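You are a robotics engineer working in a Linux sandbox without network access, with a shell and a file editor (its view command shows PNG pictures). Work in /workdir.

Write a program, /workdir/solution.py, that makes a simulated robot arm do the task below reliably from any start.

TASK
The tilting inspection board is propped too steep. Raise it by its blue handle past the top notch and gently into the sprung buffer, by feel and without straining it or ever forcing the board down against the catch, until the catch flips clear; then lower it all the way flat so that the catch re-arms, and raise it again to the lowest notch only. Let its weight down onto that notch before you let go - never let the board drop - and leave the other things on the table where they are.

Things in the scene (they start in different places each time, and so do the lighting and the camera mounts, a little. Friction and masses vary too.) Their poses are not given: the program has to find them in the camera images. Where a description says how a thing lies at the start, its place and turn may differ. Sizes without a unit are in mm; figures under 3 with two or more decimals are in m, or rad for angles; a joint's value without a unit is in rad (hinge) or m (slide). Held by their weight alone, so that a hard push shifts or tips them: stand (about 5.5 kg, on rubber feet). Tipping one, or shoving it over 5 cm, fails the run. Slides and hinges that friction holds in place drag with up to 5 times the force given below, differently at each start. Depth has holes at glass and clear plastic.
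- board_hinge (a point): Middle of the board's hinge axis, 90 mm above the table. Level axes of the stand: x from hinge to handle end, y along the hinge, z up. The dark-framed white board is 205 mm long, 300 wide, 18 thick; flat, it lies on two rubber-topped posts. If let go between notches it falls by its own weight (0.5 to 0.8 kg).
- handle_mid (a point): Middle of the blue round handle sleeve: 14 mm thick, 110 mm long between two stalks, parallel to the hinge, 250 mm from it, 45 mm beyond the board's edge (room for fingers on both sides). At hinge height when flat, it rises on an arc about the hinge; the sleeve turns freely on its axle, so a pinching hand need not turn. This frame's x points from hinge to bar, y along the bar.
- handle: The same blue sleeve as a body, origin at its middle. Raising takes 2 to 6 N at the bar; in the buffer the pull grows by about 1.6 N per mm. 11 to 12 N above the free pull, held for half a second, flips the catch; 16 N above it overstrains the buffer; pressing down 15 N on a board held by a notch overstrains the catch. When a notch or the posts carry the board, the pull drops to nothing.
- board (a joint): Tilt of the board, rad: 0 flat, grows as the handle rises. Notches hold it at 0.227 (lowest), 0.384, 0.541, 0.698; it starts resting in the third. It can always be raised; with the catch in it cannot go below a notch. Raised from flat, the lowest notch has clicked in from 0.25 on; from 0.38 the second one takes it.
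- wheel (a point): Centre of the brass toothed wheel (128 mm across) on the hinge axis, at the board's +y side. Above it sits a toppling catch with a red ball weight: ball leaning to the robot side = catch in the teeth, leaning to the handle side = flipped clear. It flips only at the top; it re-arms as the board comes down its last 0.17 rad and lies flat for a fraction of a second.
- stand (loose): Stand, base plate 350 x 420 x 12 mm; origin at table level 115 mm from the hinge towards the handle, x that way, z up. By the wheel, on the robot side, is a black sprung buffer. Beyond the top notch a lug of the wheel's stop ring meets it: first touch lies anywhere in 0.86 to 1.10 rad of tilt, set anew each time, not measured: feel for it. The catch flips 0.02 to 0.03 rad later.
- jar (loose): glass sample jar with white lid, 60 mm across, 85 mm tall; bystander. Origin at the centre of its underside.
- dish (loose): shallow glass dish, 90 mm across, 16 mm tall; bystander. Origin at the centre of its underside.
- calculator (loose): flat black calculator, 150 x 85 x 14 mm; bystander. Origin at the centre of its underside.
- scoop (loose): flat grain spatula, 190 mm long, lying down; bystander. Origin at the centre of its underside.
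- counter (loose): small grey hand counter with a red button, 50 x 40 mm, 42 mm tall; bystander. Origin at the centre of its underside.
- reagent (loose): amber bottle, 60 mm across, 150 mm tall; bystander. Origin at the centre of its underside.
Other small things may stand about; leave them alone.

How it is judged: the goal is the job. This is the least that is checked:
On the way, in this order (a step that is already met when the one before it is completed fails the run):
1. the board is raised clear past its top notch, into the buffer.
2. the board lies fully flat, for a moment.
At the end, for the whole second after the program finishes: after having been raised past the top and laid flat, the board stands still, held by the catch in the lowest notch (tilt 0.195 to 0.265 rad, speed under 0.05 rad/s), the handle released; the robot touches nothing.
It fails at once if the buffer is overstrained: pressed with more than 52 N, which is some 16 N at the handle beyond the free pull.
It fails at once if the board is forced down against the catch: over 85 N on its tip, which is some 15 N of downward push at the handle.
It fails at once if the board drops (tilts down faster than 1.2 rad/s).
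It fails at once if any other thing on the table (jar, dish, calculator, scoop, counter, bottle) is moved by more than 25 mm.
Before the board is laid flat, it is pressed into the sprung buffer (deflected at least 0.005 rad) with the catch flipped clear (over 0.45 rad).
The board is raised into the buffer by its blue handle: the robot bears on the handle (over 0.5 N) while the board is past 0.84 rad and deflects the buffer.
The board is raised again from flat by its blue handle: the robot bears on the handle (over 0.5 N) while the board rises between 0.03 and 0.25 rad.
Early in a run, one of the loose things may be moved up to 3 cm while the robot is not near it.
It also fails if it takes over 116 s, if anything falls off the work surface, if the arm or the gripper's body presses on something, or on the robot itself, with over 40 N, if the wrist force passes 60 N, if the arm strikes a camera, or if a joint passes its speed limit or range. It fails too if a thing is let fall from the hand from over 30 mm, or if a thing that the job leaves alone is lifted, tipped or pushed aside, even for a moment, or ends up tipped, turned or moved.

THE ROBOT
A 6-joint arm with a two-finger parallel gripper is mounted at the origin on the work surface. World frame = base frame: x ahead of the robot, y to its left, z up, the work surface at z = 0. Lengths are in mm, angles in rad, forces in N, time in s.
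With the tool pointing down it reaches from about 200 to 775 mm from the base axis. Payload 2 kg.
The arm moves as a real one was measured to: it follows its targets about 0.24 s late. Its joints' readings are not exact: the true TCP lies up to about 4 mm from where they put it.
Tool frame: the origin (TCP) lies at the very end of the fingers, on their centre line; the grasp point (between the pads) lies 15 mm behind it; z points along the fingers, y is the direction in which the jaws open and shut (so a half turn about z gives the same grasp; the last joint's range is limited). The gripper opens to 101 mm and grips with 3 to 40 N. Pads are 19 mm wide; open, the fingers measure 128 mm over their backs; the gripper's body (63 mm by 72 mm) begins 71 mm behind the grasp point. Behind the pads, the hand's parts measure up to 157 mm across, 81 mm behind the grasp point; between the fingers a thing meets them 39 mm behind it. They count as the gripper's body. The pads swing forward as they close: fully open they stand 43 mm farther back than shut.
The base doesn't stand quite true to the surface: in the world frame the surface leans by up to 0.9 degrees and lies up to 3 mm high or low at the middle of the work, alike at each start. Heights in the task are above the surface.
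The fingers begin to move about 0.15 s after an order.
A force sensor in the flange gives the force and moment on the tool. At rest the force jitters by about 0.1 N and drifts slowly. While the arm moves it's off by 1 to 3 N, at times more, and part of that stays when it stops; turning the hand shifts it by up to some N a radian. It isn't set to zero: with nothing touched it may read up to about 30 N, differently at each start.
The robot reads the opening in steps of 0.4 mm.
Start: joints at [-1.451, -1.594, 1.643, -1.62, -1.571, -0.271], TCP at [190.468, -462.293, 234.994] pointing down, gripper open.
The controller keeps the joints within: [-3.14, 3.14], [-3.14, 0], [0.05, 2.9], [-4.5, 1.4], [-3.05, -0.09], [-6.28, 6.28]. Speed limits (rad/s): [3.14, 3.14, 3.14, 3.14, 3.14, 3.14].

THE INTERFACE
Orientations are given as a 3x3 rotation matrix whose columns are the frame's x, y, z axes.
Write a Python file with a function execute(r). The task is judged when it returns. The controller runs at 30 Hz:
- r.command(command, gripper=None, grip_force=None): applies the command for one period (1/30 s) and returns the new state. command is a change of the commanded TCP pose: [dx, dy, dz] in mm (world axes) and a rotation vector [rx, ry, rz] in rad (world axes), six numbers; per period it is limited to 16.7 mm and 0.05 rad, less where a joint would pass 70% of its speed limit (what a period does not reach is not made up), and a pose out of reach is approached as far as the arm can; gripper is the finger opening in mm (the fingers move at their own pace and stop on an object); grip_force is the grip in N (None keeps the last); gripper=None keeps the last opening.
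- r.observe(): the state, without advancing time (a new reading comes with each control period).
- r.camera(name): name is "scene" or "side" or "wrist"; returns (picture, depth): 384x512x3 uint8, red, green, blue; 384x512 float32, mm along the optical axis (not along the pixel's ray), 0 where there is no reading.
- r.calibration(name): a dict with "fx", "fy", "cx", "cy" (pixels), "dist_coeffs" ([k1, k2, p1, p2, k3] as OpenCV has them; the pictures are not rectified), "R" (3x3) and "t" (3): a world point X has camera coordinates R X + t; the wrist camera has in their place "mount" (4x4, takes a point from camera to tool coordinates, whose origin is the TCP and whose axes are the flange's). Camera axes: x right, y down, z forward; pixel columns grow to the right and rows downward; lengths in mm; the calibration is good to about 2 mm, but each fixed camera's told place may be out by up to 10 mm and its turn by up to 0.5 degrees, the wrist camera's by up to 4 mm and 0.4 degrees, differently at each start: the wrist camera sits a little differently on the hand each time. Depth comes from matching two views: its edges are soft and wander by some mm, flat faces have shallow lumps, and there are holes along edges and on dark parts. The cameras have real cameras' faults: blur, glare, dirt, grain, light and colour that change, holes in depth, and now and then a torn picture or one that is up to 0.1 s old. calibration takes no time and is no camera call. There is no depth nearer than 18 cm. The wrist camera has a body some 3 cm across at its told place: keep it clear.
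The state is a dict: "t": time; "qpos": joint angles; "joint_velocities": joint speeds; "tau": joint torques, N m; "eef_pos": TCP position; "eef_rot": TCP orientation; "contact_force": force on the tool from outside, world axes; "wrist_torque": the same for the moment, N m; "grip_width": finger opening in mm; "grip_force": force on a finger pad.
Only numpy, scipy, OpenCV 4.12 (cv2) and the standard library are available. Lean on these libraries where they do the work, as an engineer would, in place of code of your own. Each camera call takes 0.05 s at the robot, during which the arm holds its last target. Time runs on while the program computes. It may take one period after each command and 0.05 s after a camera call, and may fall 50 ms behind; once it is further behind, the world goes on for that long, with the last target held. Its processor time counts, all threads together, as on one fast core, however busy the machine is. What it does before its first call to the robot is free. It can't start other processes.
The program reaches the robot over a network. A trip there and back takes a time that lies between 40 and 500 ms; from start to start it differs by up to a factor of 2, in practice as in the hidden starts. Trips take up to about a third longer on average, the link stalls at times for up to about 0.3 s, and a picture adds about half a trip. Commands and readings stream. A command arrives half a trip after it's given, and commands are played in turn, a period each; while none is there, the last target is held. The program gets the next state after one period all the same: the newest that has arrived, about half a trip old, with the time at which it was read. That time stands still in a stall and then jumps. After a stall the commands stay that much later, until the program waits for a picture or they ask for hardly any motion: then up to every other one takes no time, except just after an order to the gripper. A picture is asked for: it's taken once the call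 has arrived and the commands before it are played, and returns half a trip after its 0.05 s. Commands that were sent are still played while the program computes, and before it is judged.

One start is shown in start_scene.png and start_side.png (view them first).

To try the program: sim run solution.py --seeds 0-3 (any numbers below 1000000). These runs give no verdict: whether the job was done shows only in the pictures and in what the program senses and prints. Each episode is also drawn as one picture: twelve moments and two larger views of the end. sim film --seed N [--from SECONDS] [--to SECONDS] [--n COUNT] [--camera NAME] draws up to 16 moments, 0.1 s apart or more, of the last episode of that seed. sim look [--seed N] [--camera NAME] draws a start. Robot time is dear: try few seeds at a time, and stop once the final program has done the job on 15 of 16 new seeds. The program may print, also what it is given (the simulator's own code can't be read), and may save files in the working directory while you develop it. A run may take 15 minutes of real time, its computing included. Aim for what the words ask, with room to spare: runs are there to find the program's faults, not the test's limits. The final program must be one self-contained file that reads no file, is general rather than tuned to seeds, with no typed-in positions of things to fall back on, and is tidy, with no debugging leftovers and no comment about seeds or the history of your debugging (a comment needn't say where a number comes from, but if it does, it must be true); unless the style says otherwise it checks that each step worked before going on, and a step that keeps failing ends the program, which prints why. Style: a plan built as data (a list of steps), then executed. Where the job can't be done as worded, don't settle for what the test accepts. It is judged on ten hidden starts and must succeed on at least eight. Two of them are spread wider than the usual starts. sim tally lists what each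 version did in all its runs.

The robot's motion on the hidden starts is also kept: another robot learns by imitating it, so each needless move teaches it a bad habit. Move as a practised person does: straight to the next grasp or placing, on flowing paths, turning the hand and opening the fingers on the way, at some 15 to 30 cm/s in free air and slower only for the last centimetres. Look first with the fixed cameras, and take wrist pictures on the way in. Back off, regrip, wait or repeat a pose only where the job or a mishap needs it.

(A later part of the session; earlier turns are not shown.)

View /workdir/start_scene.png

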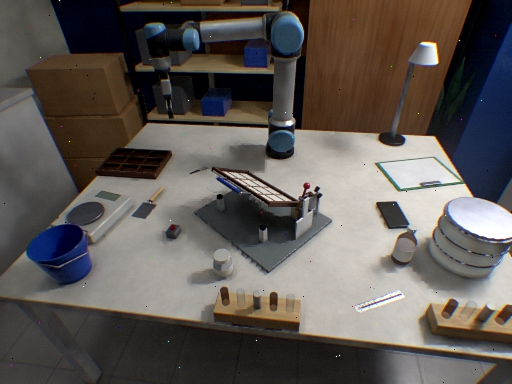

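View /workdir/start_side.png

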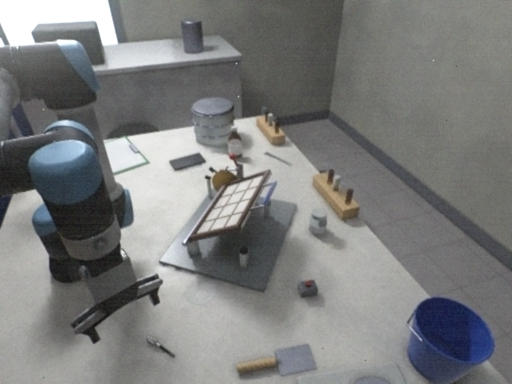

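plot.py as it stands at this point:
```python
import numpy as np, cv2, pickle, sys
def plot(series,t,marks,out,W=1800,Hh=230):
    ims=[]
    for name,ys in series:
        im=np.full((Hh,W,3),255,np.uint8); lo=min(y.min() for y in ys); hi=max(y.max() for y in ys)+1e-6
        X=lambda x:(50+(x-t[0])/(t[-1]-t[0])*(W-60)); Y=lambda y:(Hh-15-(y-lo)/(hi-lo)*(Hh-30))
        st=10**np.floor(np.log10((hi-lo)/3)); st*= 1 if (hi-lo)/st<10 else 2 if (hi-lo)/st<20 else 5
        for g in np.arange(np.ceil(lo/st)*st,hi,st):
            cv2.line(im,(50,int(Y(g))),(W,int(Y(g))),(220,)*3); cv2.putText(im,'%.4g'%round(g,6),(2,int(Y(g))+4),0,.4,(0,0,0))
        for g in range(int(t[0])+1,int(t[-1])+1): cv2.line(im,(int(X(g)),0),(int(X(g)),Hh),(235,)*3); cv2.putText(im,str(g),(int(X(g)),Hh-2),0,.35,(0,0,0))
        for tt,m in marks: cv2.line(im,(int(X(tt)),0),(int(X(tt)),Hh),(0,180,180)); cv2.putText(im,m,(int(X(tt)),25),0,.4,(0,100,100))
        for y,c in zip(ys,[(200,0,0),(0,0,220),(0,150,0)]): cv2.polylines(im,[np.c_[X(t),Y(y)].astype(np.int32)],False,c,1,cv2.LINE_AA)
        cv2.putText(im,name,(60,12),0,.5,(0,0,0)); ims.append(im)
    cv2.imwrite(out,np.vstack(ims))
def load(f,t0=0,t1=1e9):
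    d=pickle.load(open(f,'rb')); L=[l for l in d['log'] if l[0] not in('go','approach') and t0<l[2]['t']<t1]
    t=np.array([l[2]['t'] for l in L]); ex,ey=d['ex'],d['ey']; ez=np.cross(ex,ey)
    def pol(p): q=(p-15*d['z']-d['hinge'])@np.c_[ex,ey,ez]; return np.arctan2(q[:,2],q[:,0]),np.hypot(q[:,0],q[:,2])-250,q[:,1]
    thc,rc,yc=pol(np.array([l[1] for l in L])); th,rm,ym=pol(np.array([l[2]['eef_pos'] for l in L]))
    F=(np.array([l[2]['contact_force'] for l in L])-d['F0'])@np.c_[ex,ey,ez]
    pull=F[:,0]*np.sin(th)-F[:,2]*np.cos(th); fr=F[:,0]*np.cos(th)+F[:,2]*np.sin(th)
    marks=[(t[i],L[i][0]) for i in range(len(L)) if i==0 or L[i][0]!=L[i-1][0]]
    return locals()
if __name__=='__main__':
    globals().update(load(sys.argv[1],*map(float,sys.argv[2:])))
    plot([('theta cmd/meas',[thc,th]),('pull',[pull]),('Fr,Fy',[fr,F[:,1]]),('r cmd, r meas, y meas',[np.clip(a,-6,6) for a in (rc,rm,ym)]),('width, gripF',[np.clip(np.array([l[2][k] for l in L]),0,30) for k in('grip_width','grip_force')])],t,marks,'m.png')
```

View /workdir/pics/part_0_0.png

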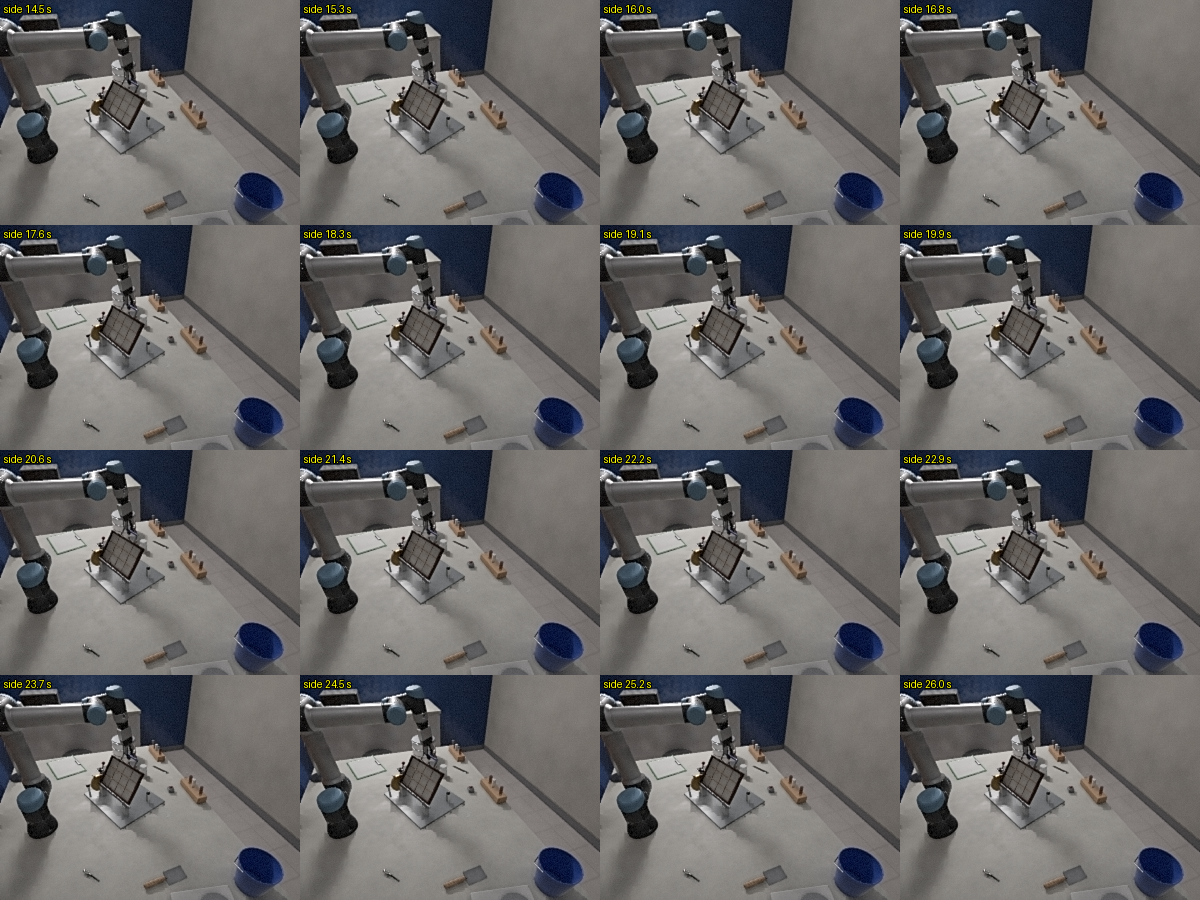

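```bash
cd /workdir; sim film --seed 0 --from 12.5 --to 16.25 --n 16 --camera side; ls -t pics | head -2; python3 -c "
import cv2,numpy as np,glob,os
im=cv2.imread(max(glob.glob('pics/*'),key=os.path.getmtime))
cv2.imwrite('m.png',np.vstack([np.hstack([cv2.resize(im[225*i+80:225*i+125,300*j+80:300*j+130],None,fx=6,fy=6,interpolation=cv2.INTER_CUBIC) for j in range(4)]) for i in range(4)]))"
```

View /workdir/m.png

```text
picture: /workdir/pics/part_1_0.png
part_1_0.png
part_0_0.png
```

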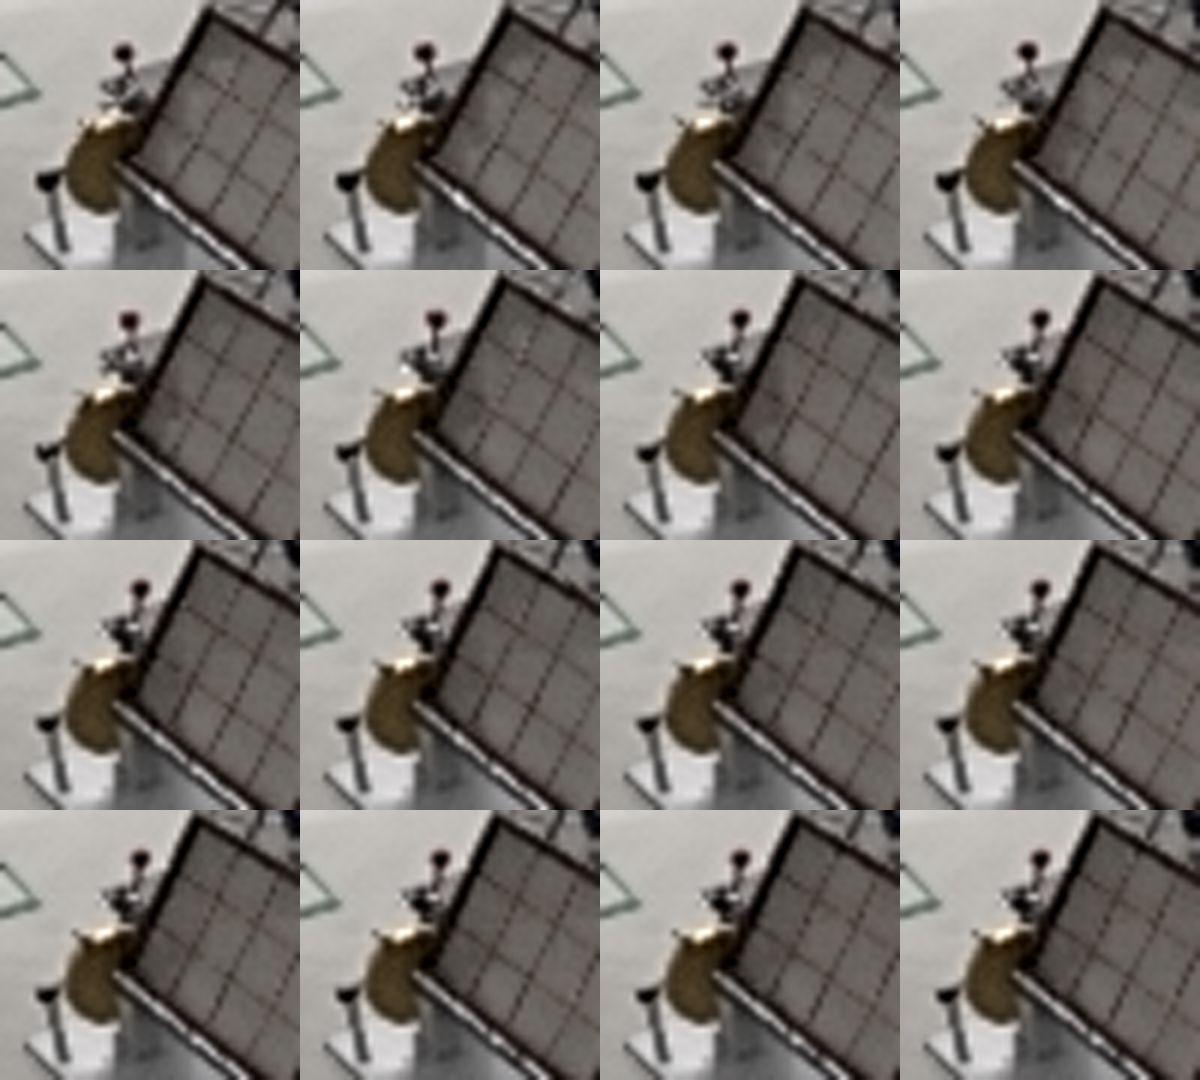

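```bash
cd /workdir; cat > solution.py <<'E'
"""Reset the tilting inspection board to its lowest notch.

The side camera finds the board, the wrist camera its handle. The hand pinches the
handle and, without turning, carries it along its arc about the hinge. The buffer, the
posts and the notch are each found by feel. Units: mm, rad, N, s.
"""
from collections import namedtuple

import cv2
import numpy as np
from scipy.spatial.transform import Rotation

DT = 1 / 30
UP = np.array([0.0, 0.0, 1.0])

# The stand.
HINGE_HEIGHT = 90.0
RADIUS = 250.0                  # hinge to handle
SLEEVE_RADIUS = 7.0
LOW_NOTCH, TOP_NOTCH = 0.227, 0.698
START_TILT = 0.535              # third notch, less the sag under the board's weight
BALL = np.array([40.0, 180.0, 120.0])   # middle of the red ball's travel, from the hinge
BALL_FLIP = 29.0                # a ball that moved this far towards the handle has toppled

# The hand.
GRASP_DEPTH = 15.0              # grasp point behind the TCP
HAND_PITCH = 0.2                # the fingers lean away from the board
OPENING = 40.0                  # fits between the handle and the board's edge
GRIP_FORCE = 20.0
STANDOFF = 100.0                # from here the wrist camera sees the whole sleeve
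ARM_STIFFNESS = 12.0            # N/mm, commanded pose to read pose
GRIP_STIFFNESS = 17.0           # N/mm, read pose to handle
FORCE_LIMIT = 35.0

TRIES = 3

# A contact to feel for, between the tilts `start` and `end`. The command never leads the
# hand by more than would load a spring of `stiffness` (N/mm) with `most`, and stops when
# `enough` is felt. The free pull is taken from at least `gap` behind the hand.
Contact = namedtuple("Contact", "start end stiffness most enough gap")
BUFFER = Contact(0.85, 1.17, 1.6, 12.5, 3.5, 8.0)
BUFFER_FULL = BUFFER._replace(most=13.0, enough=11.0)
TOP_CATCH = Contact(TOP_NOTCH + 0.02, TOP_NOTCH - 0.03, 2.0, 7.0, 3.5, 3.0)
POSTS = Contact(0.014, -0.04, 10.0, 12.0, 2.5, 1.5)
LOW_CATCH = Contact(LOW_NOTCH + 0.012, LOW_NOTCH - 0.035, 2.0, 4.2, 2.0, 2.5)


class StepFailed(Exception):
    """The step did not work and may be tried again."""


class Unsafe(Exception):
    """Going on could do damage."""


# ---------------------------------------------------------------- geometry

class Stand:
    """Pose of the stand, and the hand's poses that follow from it."""

    def __init__(self, handle, yaw):
        self.yaw = yaw
        self.axes = Rotation.from_euler("z", yaw).as_matrix()
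        self.x, self.y = self.axes[:, 0], self.axes[:, 1]
        self.handle = handle
        self.hinge = handle - RADIUS * self.radial(START_TILT)
        self.fingers = np.sin(HAND_PITCH) * self.x - np.cos(HAND_PITCH) * UP
        self.hand = np.column_stack([-self.y, np.cross(self.y, self.fingers), self.fingers])

    def radial(self, tilt):
        return np.cos(tilt) * self.x + np.sin(tilt) * UP

    def tcp(self, tilt, offset=(0.0, 0.0)):
        """The TCP that holds the handle at a tilt; offset is (outwards, along the bar)."""
        return (self.hinge + (RADIUS + offset[0]) * self.radial(tilt) + offset[1] * self.y
                + GRASP_DEPTH * self.fingers)

    def locate(self, tcp):
        """The inverse of tcp()."""
        x, y, z = (tcp - GRASP_DEPTH * self.fingers - self.hinge) @ self.axes
        return np.arctan2(z, x), np.array([np.hypot(x, z) - RADIUS, y])


def ramp(length, top, accel, first=0.0, last=0.0):
    """Distances covered, period by period, from speed `first` through `top` to `last`."""
    done, speed = 0.0, first
    while done < length:
        speed = min(speed + accel * DT, top, np.sqrt(last ** 2 + 1.6 * accel * (length - done)))
        done = min(done + speed * DT, length)
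        yield done


# ---------------------------------------------------------------- vision

class View:
    """One picture, with a world ray and a world point for each pixel."""

    def __init__(self, robot, name):
        picture, depth = robot.camera(name)
        cal = robot.calibration(name)
        if "mount" in cal:
            state, mount = robot.observe(), np.asarray(cal["mount"])
            turn = state["eef_rot"] @ mount[:3, :3]
            self.origin = state["eef_pos"] + state["eef_rot"] @ mount[:3, 3]
        else:
            turn = np.asarray(cal["R"]).T
            self.origin = -turn @ cal["t"]
        matrix = np.array([[cal["fx"], 0, cal["cx"]], [0, cal["fy"], cal["cy"]], [0, 0, 1]])
        u, v = cv2.initInverseRectificationMap(
            matrix, np.asarray(cal["dist_coeffs"]), np.eye(3), np.eye(3), depth.shape[::-1], cv2.CV_32FC1)
        self.rays = cv2.transform(cv2.merge([u, v, np.ones_like(u)]), turn)
        self.points = self.rays * depth[..., None] + self.origin.astype(np.float32)
        self.valid = depth > 0
        self.colour = cv2.medianBlur(picture, 3).astype(np.float32)

    def on_plane(self, rays, point, normal):
        """Where rays meet a plane."""
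        return self.origin + rays * ((point - self.origin) @ normal / (rays @ normal))[..., None]


def fit_plane(points, tolerances):
    """Centre, upward normal and inliers of a plane, trimmed by each tolerance in turn."""
    keep = np.ones(len(points), bool)
    for tolerance in tolerances:
        if keep.sum() < 100:
            raise StepFailed("too little depth to fit a plane")
        centre = points[keep].mean(axis=0)
        normal = np.linalg.eigh(np.cov(points[keep].T))[1][:, 0]
        normal *= np.sign(normal[2])
        keep = np.abs((points - centre) @ normal) < tolerance
    return centre, normal, keep


def best_blob(mask, votes):
    """The connected part of a mask that holds most votes."""
    _, labels = cv2.connectedComponents(mask.astype(np.uint8))
    counts = np.bincount(labels[mask & votes], minlength=2)
    return labels == 1 + counts[1:].argmax()


def find_board(view):
    """Rough pose of the stand, from the largest plane that has the board's tilt."""
    points = view.points
    near = view.valid & (points[..., 0] > 100) & (np.hypot(points[..., 0], points[..., 1]) < 900)
    table, table_normal, _ = fit_plane(points[near & (np.abs(points[..., 2]) < 30)][::9], (12, 6, 4))
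    height = (points - table) @ table_normal
    levelled = np.dstack([points[..., :2], height])
    band = near & (height > HINGE_HEIGHT + 10) & (height < HINGE_HEIGHT + 110)
    raised = levelled[band]
    if len(raised) < 300:
        raise StepFailed("nothing stands at the board's height")

    def densest(yaw):
        normal = Rotation.from_euler("yz", [-START_TILT, yaw]).apply(UP)
        counts, edges = np.histogram(raised[::2] @ normal, 500, (-750, 750))
        counts = np.convolve(counts, np.ones(3), "same")
        return counts.max(), edges[counts.argmax()] + 1.5, normal

    _, distance, normal = max(map(densest, np.radians(np.arange(-90, 91, 3))), key=lambda c: c[0])
    mask = band & (np.abs(levelled @ normal - distance) < 8)
    mask = cv2.morphologyEx(mask.astype(np.uint8), cv2.MORPH_OPEN, np.ones((3, 3))) > 0
    face = levelled[best_blob(mask, mask)]
    centre, normal, keep = fit_plane(face, (5, 4, 4))
    upper = face[keep & (face[:, 2] > HINGE_HEIGHT + 45)]       # clear of the wheel and bearings
    if len(upper) < 100 or abs(np.arccos(normal[2]) - START_TILT) > 0.1:
        raise StepFailed("no board at the third notch in the side picture")
    yaw = np.arctan2(-normal[1], -normal[0])
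    x, y, _ = Rotation.from_euler("z", yaw).as_matrix().T
    handle_height = HINGE_HEIGHT + RADIUS * np.sin(START_TILT)
    along = centre @ x + (handle_height - centre[2]) / np.tan(START_TILT)
    across = np.percentile(upper @ y, [1, 99]).mean()
    return Stand(along * x + across * y + handle_height * UP, yaw)


def find_handle(view, expected):
    """Middle, yaw and visible length of the blue sleeve near the expected point."""
    red, green, blue = cv2.split(view.colour)
    blueness = (blue - (red + green) / 2) / (blue + (red + green) / 2 + 20)
    sure = view.valid & (blueness > 0.15) & (np.abs(view.points[..., 2] - expected[2]) < 30)
    sure[sure] = np.linalg.norm(view.points[sure] - expected, axis=1) < 150
    if sure.sum() < 150:
        raise StepFailed("no blue handle in the wrist picture")
    mask = (blueness > 0.6 * np.percentile(blueness[sure], 75)).astype(np.uint8)
    sleeve = best_blob(cv2.morphologyEx(mask, cv2.MORPH_CLOSE, np.ones((5, 5))) > 0, sure)
    crest = (cv2.erode(sleeve.astype(np.uint8), np.ones((5, 5))) > 0) & sure
    if crest.sum() < 50:
        raise StepFailed("no depth on the handle")
    height = np.median(view.points[crest][:, 2]) - 0.9 * SLEEVE_RADIUS
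    outline = view.on_plane(view.rays[sleeve], height * UP, UP)[:, :2].astype(np.float32)
    along, middle = cv2.fitLine(outline, cv2.DIST_HUBER, 0, 0.01, 0.01).reshape(2, 2).astype(float)
    along *= np.sign(along[1])
    across = np.array([along[1], -along[0]])
    width = np.ptp(np.percentile(outline @ across, [2, 98]))
    if not 8 < width < 19:
        raise StepFailed(f"the blue thing is {width:.0f} mm wide, unlike the handle")
    ends = np.percentile((outline - middle) @ along, [0.5, 99.5])
    return np.append(middle + ends.mean() * along, height), np.arctan2(across[1], across[0]), np.ptp(ends)


def find_ball(view, stand):
    """Place of the catch's red ball along the stand's x, or None if it can't be seen."""
    middle = stand.hinge + stand.axes @ BALL
    sight = (middle - view.origin) / np.linalg.norm(middle - view.origin)
    row, col = np.unravel_index(
        np.argmax(view.rays @ sight.astype(np.float32) / np.sqrt(np.einsum("ijk,ijk->ij", view.rays, view.rays))),
        view.valid.shape)
    window = np.s_[max(row - 25, 0):row + 25, max(col - 25, 0):col + 25]
    x, _, z = np.moveaxis((view.on_plane(view.rays[window], middle, stand.y) - middle) @ stand.axes, -1, 0)
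    red, green, blue = cv2.split(cv2.GaussianBlur(view.colour[window], (0, 0), 0.8))
    # Crimson scores; the brown frame and the brass wheel have more green than blue and don't.
    redness = (red - green - np.abs(green - blue)) / (red + green + 30)
    redness[(np.abs(x) > 50) | (np.abs(z) > 24)] = 0
    if redness.max() < 0.06:
        return None
    ball = best_blob(redness > 0.55 * redness.max(), redness == redness.max())
    if ball.sum() < 6 or np.ptp(x[ball]) > 35:
        return None
    return np.average(x[ball], weights=redness[ball])


# ---------------------------------------------------------------- motion

class Arm:
    """Streams absolute targets to the robot."""

    def __init__(self, robot):
        self.robot = robot
        self.state = robot.observe()
        self.target = np.array(self.state["eef_pos"])
        self.turn = np.array(self.state["eef_rot"])
        self.lag = 0.6          # from giving a command to reading its effect; see move()

    def send(self, target, rotation=(0.0, 0.0, 0.0), **grip):
        self.state = self.robot.command(np.concatenate([target - self.target, rotation]), **grip)
        self.target = target

    def wait_for(self, condition, seconds):
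        for _ in range(round(seconds / DT)):
            if condition(self.state):
                return True
            self.send(self.target)
        return False

    def settle(self):
        self.state = self.robot.observe()
        if not self.wait_for(lambda s: np.linalg.norm(s["eef_pos"] - self.target) < 1.5, 3):
            raise Unsafe("the arm does not reach its target")

    def move(self, goal, turn, speed, via=None, **grip):
        """Free motion along a curve bent towards `via`, turning on the way. Measures the lag."""
        start = self.target
        via = (start + goal) / 2 if via is None else via
        u = np.linspace(0, 1, 100)[:, None]
        curve = (1 - u) ** 2 * start + 2 * u * (1 - u) * via + u ** 2 * goal
        arc = np.append(0, np.cumsum(np.linalg.norm(np.diff(curve, axis=0), axis=1)))
        rotation = Rotation.from_matrix(turn @ self.turn.T).as_rotvec()
        length = max(arc[-1], 300 * np.linalg.norm(rotation))
        sent, lags, before = [], [], 0.0
        for done in ramp(length, speed, 500):
            share = done / length
            sent.append([np.interp(share * arc[-1], arc, axis) for axis in curve.T])
            self.send(np.array(sent[-1]), rotation * (share - before), **grip)
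            before = share
            reached = np.linalg.norm(np.array(sent) - self.state["eef_pos"], axis=1).argmin()
            if reached > 5:
                lags.append((len(sent) - reached) * DT)
        self.turn = turn
        if len(lags) > 20:
            self.lag = np.percentile(lags, 25)


class Swing:
    """Carries the pinched handle along its arc.

    The true arc differs a little from the seen one. A Kalman filter learns the difference,
    outwards and along the bar, as a line in the tilt, from the forces across the arc.
    """

    def __init__(self, arm, stand, zero):
        self.arm, self.stand, self.zero = arm, stand, zero
        self.tilt, self.speed = START_TILT, 0.0     # as commanded; speed in mm/s
        self.offset = np.zeros(2)
        self.line = np.zeros((2, 2))
        self.covariance = np.diag([2.0, 4.0]) ** 2
        self.readings = []                          # (tilt, pull, direction of travel)
        self.free_pull = None
        self.time = None
        self.read(learn=True)

    def read(self, learn):
        state = self.arm.state
        if state["t"] == self.time:
            return
        self.time = state["t"]
        force = state["contact_force"] - self.zero
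        if np.linalg.norm(force) > FORCE_LIMIT:
            raise Unsafe(f"{np.linalg.norm(force):.0f} N on the hand")
        if state["grip_width"] < SLEEVE_RADIUS:
            raise Unsafe("the handle has slipped from the fingers")
        tilt, offset = self.stand.locate(state["eef_pos"])
        direction = np.sign(tilt - self.readings[-1][0]) if self.readings else 0
        self.readings.append((tilt, -force @ self.stand.radial(tilt + np.pi / 2), direction))
        if learn:
            relaxed = offset + np.array([force @ self.stand.radial(tilt), force @ self.stand.y]) / GRIP_STIFFNESS
            h = np.array([1, tilt - START_TILT])
            self.covariance += np.diag([0.03, 0.03]) ** 2
            gain = self.covariance @ h / (h @ self.covariance @ h + 0.6 ** 2)
            self.line += np.outer(gain, relaxed - h @ self.line)
            self.covariance -= np.outer(gain, h @ self.covariance)

    def step(self, tilt, learn=True):
        self.speed = abs(tilt - self.tilt) * RADIUS / DT
        self.tilt = tilt
        self.offset += np.clip(0.3 * (np.array([1, tilt - START_TILT]) @ self.line - self.offset), -0.25, 0.25)
        self.arm.send(self.stand.tcp(tilt, self.offset))
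        self.read(learn)

    def felt(self):
        """Tilt and pull, averaged over the latest readings."""
        return np.mean(self.readings[-3:], axis=0)[:2]

    def hold(self, seconds):
        for _ in range(round(seconds / DT)):
            self.step(self.tilt, learn=False)

    def go(self, goal, speed, last=0.0, flowing=False):
        """Swing to a tilt over a stretch that is known to be free."""
        start = self.tilt
        self.readings = self.readings[-3:]
        for done in ramp(abs(goal - start) * RADIUS, speed, 250, self.speed if flowing else 0.0, last):
            self.step(start + np.sign(goal - start) * done / RADIUS)

    def reach(self, contact, speed):
        """Swing up to where a contact may be and feel on for it. Returns its tilt or None."""
        self.go(contact.start, speed, last=contact.most / contact.stiffness / self.arm.lag)
        self.free_pull = None
        return self.feel(contact)

    def feel(self, contact, keep_free_pull=False):
        direction = np.sign(contact.end - contact.start)
        for _ in range(round(20 / DT)):
            tilt, pull = self.felt()
            if not keep_free_pull:
                tilts, pulls, directions = np.transpose(self.readings)
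                behind = direction * (tilt - tilts) * RADIUS - contact.gap
                free = pulls[(directions == direction) & (behind > 0) & (behind < 20)]
                if len(free) >= 4 and direction * (tilt - contact.start) > -0.01:
                    self.free_pull = np.median(free)
            load = 0.0 if self.free_pull is None else max(direction * (pull - self.free_pull), 0.0)
            if load >= contact.enough:
                return tilt
            if direction * (tilt - contact.end) > 0:
                return None
            lead = (contact.most - load) / contact.stiffness
            front = max(direction * self.readings[-1][0], direction * contact.start)
            room = (front - direction * self.tilt) * RADIUS + 1.1 * lead + max(direction * pull, 0) / ARM_STIFFNESS
            self.step(self.tilt + direction * np.clip(room, 0, lead / self.arm.lag * DT) / RADIUS)
        raise Unsafe("the board does not move")


# ---------------------------------------------------------------- the steps

class Job:
    """The steps of the plan. Each one checks its own result."""

    def __init__(self, robot):
        self.robot = robot
        self.arm = Arm(robot)
        self.stand = self.swing = None
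        self.ball_armed = None      # the ball's place with the catch in the teeth
        self.seen_flipped = False
        self.flat = 0.0             # the tilt at which the posts were felt

    def survey(self):
        self.stand = find_board(View(self.robot, "side"))

    def approach(self, speed):
        arm, stand = self.arm, self.stand
        goal = stand.handle - STANDOFF * stand.fingers
        via = arm.target + 0.6 * (goal - arm.target)
        via[2] = goal[2] + 0.08 * np.linalg.norm(goal - arm.target)
        arm.move(goal, stand.hand, speed, via, gripper=OPENING)

    def sight_handle(self):
        side = View(self.robot, "side")
        self.arm.settle()
        handle, yaw, length = find_handle(View(self.robot, "wrist"), self.stand.handle)
        if abs(yaw - self.stand.yaw) > 0.35 or length > 125:
            raise StepFailed("the blue thing does not lie as the handle should")
        self.stand = Stand(handle, yaw)
        if length < 85:
            raise StepFailed("the handle is partly hidden")
        self.ball_armed = find_ball(side, self.stand)

    def grasp(self, speed):
        arm, stand = self.arm, self.stand
        goal = stand.tcp(START_TILT)
        arm.move(goal, stand.hand, speed, via=goal - 0.7 * STANDOFF * stand.fingers)
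        arm.send(goal, gripper=0, grip_force=GRIP_FORCE)
        unloaded = [arm.state["contact_force"]]

        def closed(state):
            if state["grip_width"] > 26:
                unloaded.append(state["contact_force"])
            return state["grip_width"] < 18 and state["grip_force"] > GRIP_FORCE / 2

        if not arm.wait_for(closed, 3) or arm.state["grip_width"] < 10:
            self.let_go(speed)
            raise StepFailed("the fingers did not close on the handle")
        self.swing = Swing(arm, stand, np.median(unloaded[-6:], axis=0))

    def raise_to_buffer(self, speed):
        if self.swing.reach(BUFFER, speed) is None:
            raise Unsafe("no buffer was felt")

    def flip_catch(self, hold):
        """The first press mostly topples the catch; if not seen to, press with the full force."""
        self.swing.hold(hold)
        self.seen_flipped = self.ball_has_flipped()
        if not self.seen_flipped:
            if self.swing.feel(BUFFER_FULL, keep_free_pull=True) is None:
                raise Unsafe("the buffer gives way without pushing back")
            self.swing.hold(hold + 0.3)
            self.seen_flipped = self.ball_has_flipped()

    def ball_has_flipped(self):
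        if self.ball_armed is None:
            return False
        ball = find_ball(View(self.robot, "side"), self.stand)
        return ball is not None and BALL_FLIP < ball - self.ball_armed < 1.7 * BALL_FLIP

    def clear_top_notch(self, speed):
        """Unless the flip was seen, feel past the top notch before going down at speed."""
        if not self.seen_flipped and self.swing.reach(TOP_CATCH, speed) is not None:
            raise StepFailed("the catch still holds the board in the top notch")

    def lay_flat(self, speed, hold):
        swing = self.swing
        touch = swing.reach(POSTS, speed)
        for _ in range(TRIES):
            if touch is None:
                break
            swing.hold(hold)
            if swing.free_pull - swing.felt()[1] > POSTS.enough + 1:
                self.flat = touch
                return
            touch = swing.feel(POSTS)
        raise Unsafe("the posts were not felt")

    def raise_past_notch(self, tilt, speed):
        self.swing.go(self.flat + tilt, speed)

    def rest_on_notch(self, speed, hold):
        swing = self.swing
        notch = LOW_CATCH._replace(start=self.flat + LOW_CATCH.start, end=self.flat + LOW_CATCH.end)
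        touch = swing.reach(notch, speed)
        for _ in range(TRIES):
            if touch is None:
                break
            swing.hold(hold)
            tilt, pull = swing.felt()
            if swing.free_pull - pull > notch.enough and tilt - self.flat < LOW_NOTCH + 0.004:
                return
            touch = swing.feel(notch)
        raise StepFailed("the lowest notch did not take the board's weight")

    def let_go(self, speed):
        arm = self.arm
        arm.send(arm.target, gripper=OPENING)
        if not arm.wait_for(lambda s: s["grip_width"] > 24, 3):
            raise Unsafe("the fingers do not open")
        arm.move(arm.target - (STANDOFF + GRASP_DEPTH) * self.stand.fingers, arm.turn, speed)

    def confirm_tilt(self):
        self.arm.settle()
        stand = self.stand
        expected = stand.hinge + RADIUS * stand.radial(self.flat + LOW_NOTCH)
        handle, _, _ = find_handle(View(self.robot, "wrist"), expected)
        tilt = stand.locate(handle + GRASP_DEPTH * stand.fingers)[0] - self.flat
        if abs(tilt - LOW_NOTCH) > 0.04:
            raise StepFailed(f"the board stands at {tilt:.3f} rad")
        print(f"The board rests in the lowest notch, at {tilt:.3f} rad.")


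# A step that fails sends the plan back to the step named in `retry_from` (default: itself).
Step = namedtuple("Step", "name action settings retry_from", defaults=({}, None))
PLAN = [
    Step("find the board", Job.survey),
    Step("move above the handle", Job.approach, {"speed": 280}),
    Step("sight the handle", Job.sight_handle, retry_from="move above the handle"),
    Step("grasp the handle", Job.grasp, {"speed": 170}, retry_from="sight the handle"),
    Step("raise into the buffer", Job.raise_to_buffer, {"speed": 110}),
    Step("flip the catch", Job.flip_catch, {"hold": 0.5}),
    Step("clear the top notch", Job.clear_top_notch, {"speed": 110}, retry_from="raise into the buffer"),
    Step("lay the board flat", Job.lay_flat, {"speed": 150, "hold": 0.4}),
    Step("raise past the lowest notch", Job.raise_past_notch, {"tilt": 0.30, "speed": 110}),
    Step("rest on the notch", Job.rest_on_notch, {"speed": 40, "hold": 0.3}, retry_from="lay the board flat"),
    Step("let go", Job.let_go, {"speed": 200}),
    Step("confirm the tilt", Job.confirm_tilt),
]


def execute(r):
    cv2.setNumThreads(1)
    job = Job(r)
    names = [step.name for step in PLAN]
    failures = dict.fromkeys(names, 0)
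    index = 0
    while index < len(PLAN):
        step = PLAN[index]
        try:
            step.action(job, **step.settings)
            index += 1
        except (StepFailed, Unsafe) as reason:
            failures[step.name] += 1
            if isinstance(reason, Unsafe) or failures[step.name] == TRIES:
                print(f"Stopped at '{step.name}': {reason}.")
                return
            print(f"Trying again after '{step.name}': {reason}.")
            index = names.index(step.retry_from or step.name)
E
cat > off.py <<'E'
import pickle,glob,time,numpy as np,cv2
from solution import *
np.set_printoptions(precision=1,suppress=True)
class F:
    def __init__(s,pic,c,st=None): s.camera=lambda n:pic; s.calibration=lambda n:c; s.observe=lambda:st
if __name__=='__main__':
  cv2.setNumThreads(1)
  for f in sorted(glob.glob('data/[ghe]*.pkl')):
    d=pickle.load(open(f,'rb')); t=time.time(); v=View(F(*d['side']),'side'); t1=time.time(); st=find_board(v); t2=time.time()
    print(f,st.handle,round(st.yaw,3),'ball',find_ball(v,st),'t %.3f %.3f %.3f'%(t1-t,t2-t1,time.time()-t2))
    if 'w' in d:
        w=View(F(*d['w'][1]),'wrist'); t=time.time(); print('   ',find_handle(w,st.handle),time.time()-t)
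    if 'pics' in d: print('   flipped',find_ball(View(F(*d['pics'][0]),'side'),st))
E
python3 off.py
```

```text
data/e_138.pkl [596.2 147.  217.5] 0.408 ball -10.632418776271614 t 0.069 0.041 0.003
   flipped None
data/g00_301.pkl [634.2 -82.4 217.5] -0.238 ball -17.27763368688017 t 0.054 0.020 0.002
data/g00_819.pkl [598.7 145.5 217.5] 0.409 ball -13.032532597300424 t 0.036 0.020 0.002
data/g02_935.pkl [ 628.5 -128.6  217.5] -0.178 ball -18.547462901804387 t 0.037 0.020 0.002
data/g03_676.pkl [642.3 189.2 217.5] 0.027 ball -9.97002879499099 t 0.037 0.020 0.003
data/g04_387.pkl [661.3 -65.6 217.5] 0.227 ball None t 0.037 0.023 0.003
data/g05_888.pkl [ 675.9 -108.5  217.5] -0.039 ball -14.165884765477337 t 0.038 0.024 0.003
data/h_-91.pkl [634.4 -87.1 217.5] -0.254 ball -21.238925236617725 t 0.036 0.021 0.003
    (array([629.6, -79.5, 219.8]), np.float64(-0.21696837351850853), np.float64(110.8243662217516)) 0.009820222854614258
data/h_145.pkl [596.2 147.  217.5] 0.408 ball -10.632418776271614 t 0.039 0.024 0.003
    (array([599.7, 145.2, 217.9]), np.float64(0.41515537655454415), np.float64(110.79026774717254)) 0.00904083251953125
data/h_198.pkl [644.3 198.6 217.5] 0.036 ball -9.786086065057699 t 0.037 0.020 0.002
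    (array([646.1, 201.5, 218.5]), np.float64(0.0291883512594634), np.float64(111.90841406649415)) 0.009348869323730469
```

```bash
cd /workdir; cat > ballv.py <<'E'
from off import *
def tile(v,stand):
    middle = stand.hinge + stand.axes @ BALL
    sight=(middle-v.origin); row,col=np.unravel_index(np.argmax(v.rays@sight/np.linalg.norm(v.rays,axis=2)),v.valid.shape)
    w=np.s_[row-25:row+25,col-25:col+25]; c=cv2.GaussianBlur(v.colour[w],(0,0),.8); r,g,b=cv2.split(c)
    red=(r-g-abs(g-b))/(r+g+30); red2=(r-g-np.maximum(g-b,0))/(r+g+30)
    i=np.unravel_index(red2[15:35,10:40].argmax(),(20,30)); print(c[15:35,10:40][i],red[15:35,10:40].max(),red2[15:35,10:40].max())
    a=[v.colour[w][...,::-1].astype(np.uint8)]+[cv2.applyColorMap(np.clip(q*800,0,255).astype(np.uint8),cv2.COLORMAP_TURBO) for q in(red,red2)]
    return cv2.resize(np.vstack(a),None,fx=4,fy=4,interpolation=cv2.INTER_NEAREST)
if __name__=='__main__':
  T=[]
  for f in sorted(glob.glob('data/[ge]*.pkl')):
    d=pickle.load(open(f,'rb')); v=View(F(*d['side']),'side'); st=find_board(v); T.append(tile(v,st))
    if 'pics' in d: T.append(tile(View(F(*d['pics'][0]),'side'),st))
  cv2.imwrite('m.png',np.hstack(T))
E
python3 ballv.py
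```

View /workdir/m.png

```text
[74.1 59.3 56.8] 0.07576714 0.07576714
[58.6 52.6 50.3] 0.02597169 0.02597169
[73.  48.9 54.3] 0.12342837 0.15834156
[69.8 55.2 52.6] 0.07776503 0.07776503
[60.9 32.9 22.6] 0.14268099 0.14268099
[94.8 64.  65.4] 0.15582351 0.16293533
[99.4 78.4 65.2] 0.03767202 0.03767202
[119.8  65.9  67.5] 0.24261151 0.24986263
```

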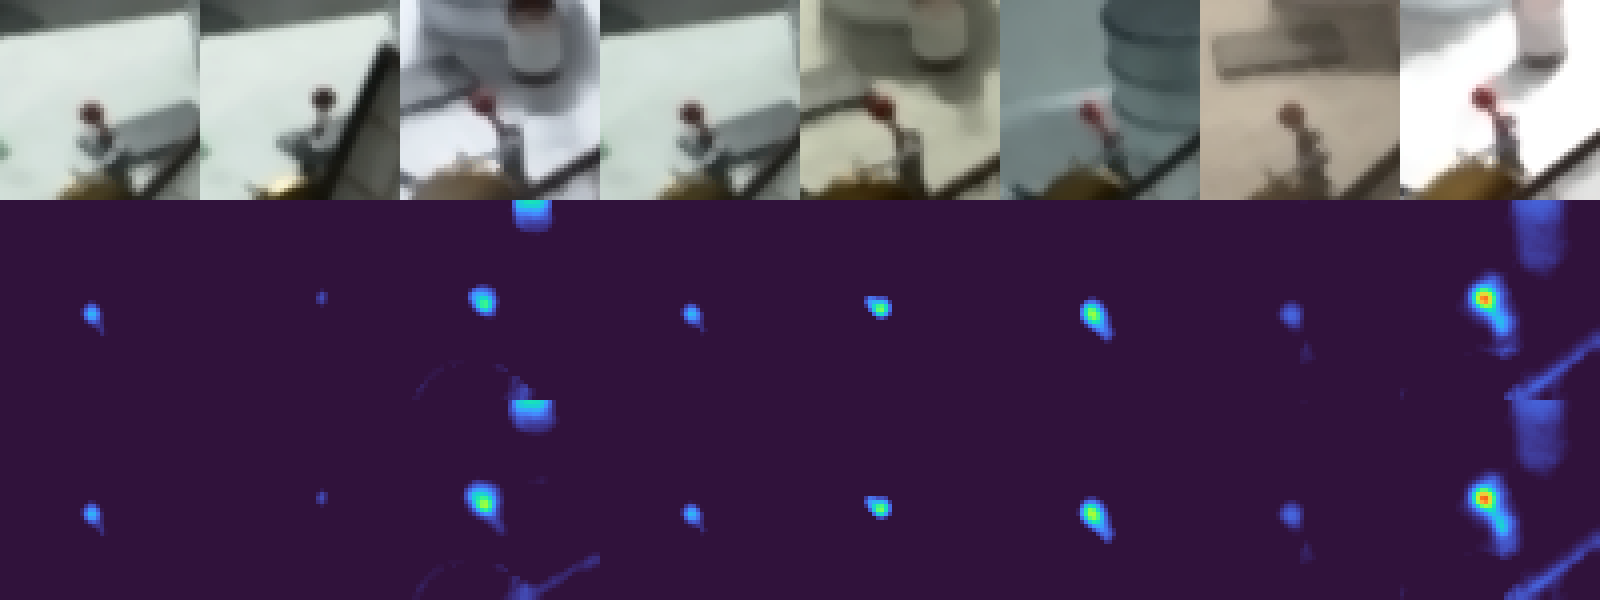

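```bash
cd /workdir; python3 - <<'E'
s=open('solution.py').read()
a=s.index('    sight = (middle - view.origin)'); b=s.index('# ---------------------------------------------------------------- motion')
s=s[:a]+'''    row, col = view.pixel(middle)
    window = np.s_[max(row - 25, 0):row + 25, max(col - 25, 0):col + 25]
    x, _, z = np.moveaxis((view.on_plane(view.rays[window], middle, stand.y) - middle) @ stand.axes, -1, 0)
    grey = np.median(view.colour[::8, ::8].reshape(-1, 3), axis=0) + 1
    red, green, blue = cv2.split(cv2.GaussianBlur(view.colour[window], (0, 0), 0.8) * (grey.mean() / grey))
    # Crimson scores; the brown frame and the brass wheel have more green than blue and don't.
    redness = (red - green - np.maximum(green - blue, 0)) / (red + green + 30)
    background = view.valid[window] & (np.abs((view.points[window] - middle) @ stand.y) > 90)
    redness[(np.abs(x) > 50) | (np.abs(z) > 24) | background] = 0
    if redness.max() < 0.025:
        return None
    ball = best_blob(redness > 0.55 * redness.max(), redness == redness.max())
    if ball.sum() < 4 or np.ptp(x[ball]) > 35:
        return None
    return np.average(x[ball], weights=redness[ball])


'''+s[b:]
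s=s.replace('''    def on_plane(self''','''    def pixel(self, point):
        """Row and column of the pixel that looks at a point."""
        sight = (point - self.origin).astype(np.float32)
        alignment = self.rays @ sight / np.sqrt(np.einsum("ijk,ijk->ij", self.rays, self.rays))
        return np.unravel_index(alignment.argmax(), alignment.shape)

    def on_plane(self''')
open('solution.py','w').write(s)
E
python3 off.py
cat > wrap.py <<'E'

# ---- dev logging
import pickle, time as _t
_execute=execute
def execute(r):
    d={'log':[],'pics':[],'ev':[]}; G={'ph':'go'}
    class R:
        observe=staticmethod(r.observe); calibration=staticmethod(r.calibration)
        def camera(s,n):
            p=r.camera(n); d['pics'].append((G['ph'],n,p,r.calibration(n),r.observe())); return p
        def command(s,c,**k):
            st=r.command(c,**k); d['log'].append((G['ph'],G['job'].arm.target+c[:3],st)); return st
    def w(f):
        def g(job,**k):
            G['ph']=f.__name__; G['job']=job; n=len(d['log'])
            try: f(job,**k)
            finally: d['ev'].append('%s %.1f'%(f.__name__[:9],r.observe()['t']))
            sw=job.swing
            if f.__name__ in('flip_catch','lay_flat','rest_on_notch'):
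                print(f.__name__,'tilt %.3f pull %.1f free %.1f'%(*sw.felt(),sw.free_pull),job.seen_flipped,'flat %.4f'%job.flat,sw.line.round(1).tolist())
        return g
    PLAN[:]=[s._replace(action=w(s.action)) for s in PLAN]
    global find_ball
    fb=find_ball
    def find_ball(v,s):
        b=fb(v,s); print('ball',b); return b
    try: _execute(R())
    finally:
        j=G['job']; st=j.stand; print(' | '.join(d['ev']))
        if j.swing:
            d.update(ex=st.x,ey=st.y,z=st.fingers,hinge=st.hinge,F0=j.swing.zero,handle=st.handle,yaw=st.yaw)
            print('handle',st.handle.round(),'yaw %.2f lag %.2f'%(st.yaw,j.arm.lag))
            o={}
            for ph,p,s in d['log']:
                if s['grip_width']<20:
                    t=st.locate(s['eef_pos'])[0]; F=s['contact_force']-j.swing.zero
                    o.setdefault(ph,[]).append((-F@st.radial(t+np.pi/2),np.hypot(F@st.radial(t),F@st.y)))
            print(' | '.join('%s %.1f..%.1f s%.0f'%(k[:9],np.min(v,0)[0],np.max(v,0)[0],np.max(v,0)[1]) for k,v in o.items()))
        n='r_%d_%d'%tuple(st.handle[:2]) if st else 'r_none'; print(n)
        pickle.dump(d,open('/workdir/data/%s.pkl'%n,'wb'))
E
sed -i "s/not in('go','approach')/not in('go','approach','sight_handle','confirm_tilt')/" plot.py
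cat solution.py wrap.py > dev.py; sim run dev.py --seeds 1-3
```

```text
data/e_138.pkl [596.2 147.  217.5] 0.408 ball -10.274340119979964 t 0.040 0.027 0.003
   flipped 21.80035546083878
data/g00_301.pkl [634.2 -82.4 217.5] -0.238 ball -17.89940408167197 t 0.038 0.019 0.002
data/g00_819.pkl [598.7 145.5 217.5] 0.409 ball -13.069622644520924 t 0.034 0.018 0.002
data/g02_935.pkl [ 628.5 -128.6  217.5] -0.178 ball -19.466861083215427 t 0.034 0.017 0.003
data/g03_676.pkl [642.3 189.2 217.5] 0.027 ball -10.22164715851473 t 0.036 0.017 0.002
data/g04_387.pkl [661.3 -65.6 217.5] 0.227 ball -10.237890313519264 t 0.033 0.018 0.002
data/g05_888.pkl [ 675.9 -108.5  217.5] -0.039 ball -14.202426337115632 t 0.033 0.016 0.002
data/h_-91.pkl [634.4 -87.1 217.5] -0.254 ball -22.095295984188784 t 0.033 0.016 0.002
    (array([629.6, -79.5, 219.8]), np.float64(-0.21696837351850853), np.float64(110.8243662217516)) 0.00850987434387207
data/h_145.pkl [596.2 147.  217.5] 0.408 ball -10.274340119979964 t 0.034 0.017 0.002
    (array([599.7, 145.2, 217.9]), np.float64(0.41515537655454415), np.float64(110.79026774717254)) 0.007977008819580078
data/h_198.pkl [644.3 198.6 217.5] 0.036 ball -10.63338080069546 t 0.035 0.016 0.002
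    (array([646.1, 201.5, 218.5]), np.float64(0.0291883512594634), np.float64(111.90841406649415)) 0.008282899856567383
seed 1: ran (21.0 s, 0.18 s of it while the program computed)
  peaks (forces smoothed over 0.04 s; joint_speed as a share of its limit): {'wrist_N': 13.04, 'joint_speed': 0.26}
  printed:
    ball -13.017074887854639
    ball 21.333226993722015
    flip_catch tilt 1.017 pull 11.0 free 3.4 True flat 0.0000 [[-2.0, 0.1], [3.3, 3.3]]
    lay_flat tilt 0.009 pull -7.8 free 1.7 True flat 0.0099 [[-1.8, 0.1], [2.8, 3.0]]
    rest_on_notch tilt 0.231 pull -1.6 free 1.8 True flat 0.0099 [[-1.9, -0.0], [2.8, 3.0]]
    The board rests in the lowest notch, at 0.213 rad.
    survey 0.3 | approach 3.7 | sight_han 4.6 | grasp 6.2 | raise_to_ 9.7 | flip_catc 10.5 | clear_top 10.5 | lay_flat 14.0 | raise_pas 15.2 | rest_on_n 17.4 | let_go 18.8 | confirm_t 19.6
    handle [646. 202. 219.] yaw 0.03 lag 0.43
    grasp -6.1..-2.5 s13 | raise_to_ -7.6..7.4 s11 | flip_catc 7.1..11.5 s1 | lay_flat -8.0..11.4 s5 | raise_pas -8.9..5.2 s5 | rest_on_n -1.7..5.4 s2 | let_go -2.2..-0.7 s1
    r_646_201
seed 2: ran (20.63 s, 0.17 s of it while the program computed)
  peaks (forces smoothed over 0.04 s; joint_speed as a share of its limit): {'wrist_N': 11.67, 'joint_speed': 0.28}
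  printed:
    ball -9.590710645125093
    ball 27.9628191093059
    flip_catch tilt 1.068 pull 10.4 free 3.8 True flat 0.0000 [[1.9, -0.1], [-0.9, 1.8]]
    lay_flat tilt 0.007 pull -9.8 free 0.6 True flat 0.0082 [[1.6, -0.2], [-0.2, 2.0]]
    rest_on_notch tilt 0.221 pull -3.3 free 0.3 True flat 0.0082 [[1.8, -0.1], [-0.1, 1.9]]
    The board rests in the lowest notch, at 0.212 rad.
    survey 0.2 | approach 2.9 | sight_han 3.6 | grasp 5.2 | raise_to_ 9.2 | flip_catc 10.0 | clear_top 10.0 | lay_flat 13.7 | raise_pas 14.8 | rest_on_n 17.1 | let_go 18.5 | confirm_t 19.2
    handle [630. -80. 219.] yaw -0.22 lag 0.40
    grasp -0.5..3.0 s11 | raise_to_ -2.1..7.9 s8 | flip_catc 8.3..10.5 s1 | lay_flat -10.1..10.8 s7 | raise_pas -10.4..6.0 s7 | rest_on_n -3.5..4.7 s3 | let_go -4.1..0.3 s2
    r_629_-79
seed 3: ran (20.24 s, 0.05 s of it while the program computed)
  peaks (forces smoothed over 0.04 s; joint_speed as a share of its limit): {'wrist_N': 11.41, 'joint_speed': 0.27}
  printed:
    ball -12.625046330041876
    ball 26.561442689978406
    flip_catch tilt 1.032 pull 10.0 free 3.1 True flat 0.0000 [[0.7, -0.0], [0.3, 2.7]]
    lay_flat tilt 0.007 pull -9.1 free 1.7 True flat 0.0084 [[0.5, 0.0], [0.6, 2.6]]
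    rest_on_notch tilt 0.226 pull -1.6 free 1.9 True flat 0.0084 [[0.7, -0.1], [0.7, 2.5]]
    The board rests in the lowest notch, at 0.214 rad.
    survey 0.2 | approach 2.8 | sight_han 3.6 | grasp 5.1 | raise_to_ 8.9 | flip_catc 9.7 | clear_top 9.7 | lay_flat 13.4 | raise_pas 14.5 | rest_on_n 16.6 | let_go 18.0 | confirm_t 18.8
    handle [ 627. -120.  222.] yaw -0.15 lag 0.43
    grasp -1.9..0.2 s3 | raise_to_ -2.2..7.5 s4 | flip_catc 7.7..10.2 s1 | lay_flat -9.2..10.5 s6 | raise_pas -9.9..5.4 s7 | rest_on_n -1.8..4.4 s3 | let_go -2.2..-1.0 s1
    r_627_-120
seed 1 drawn, picture: /workdir/pics/film_13_1.png
seed 2 drawn, picture: /workdir/pics/film_13_2.png
seed 3 drawn, picture: /workdir/pics/film_13_3.png
3 run
```

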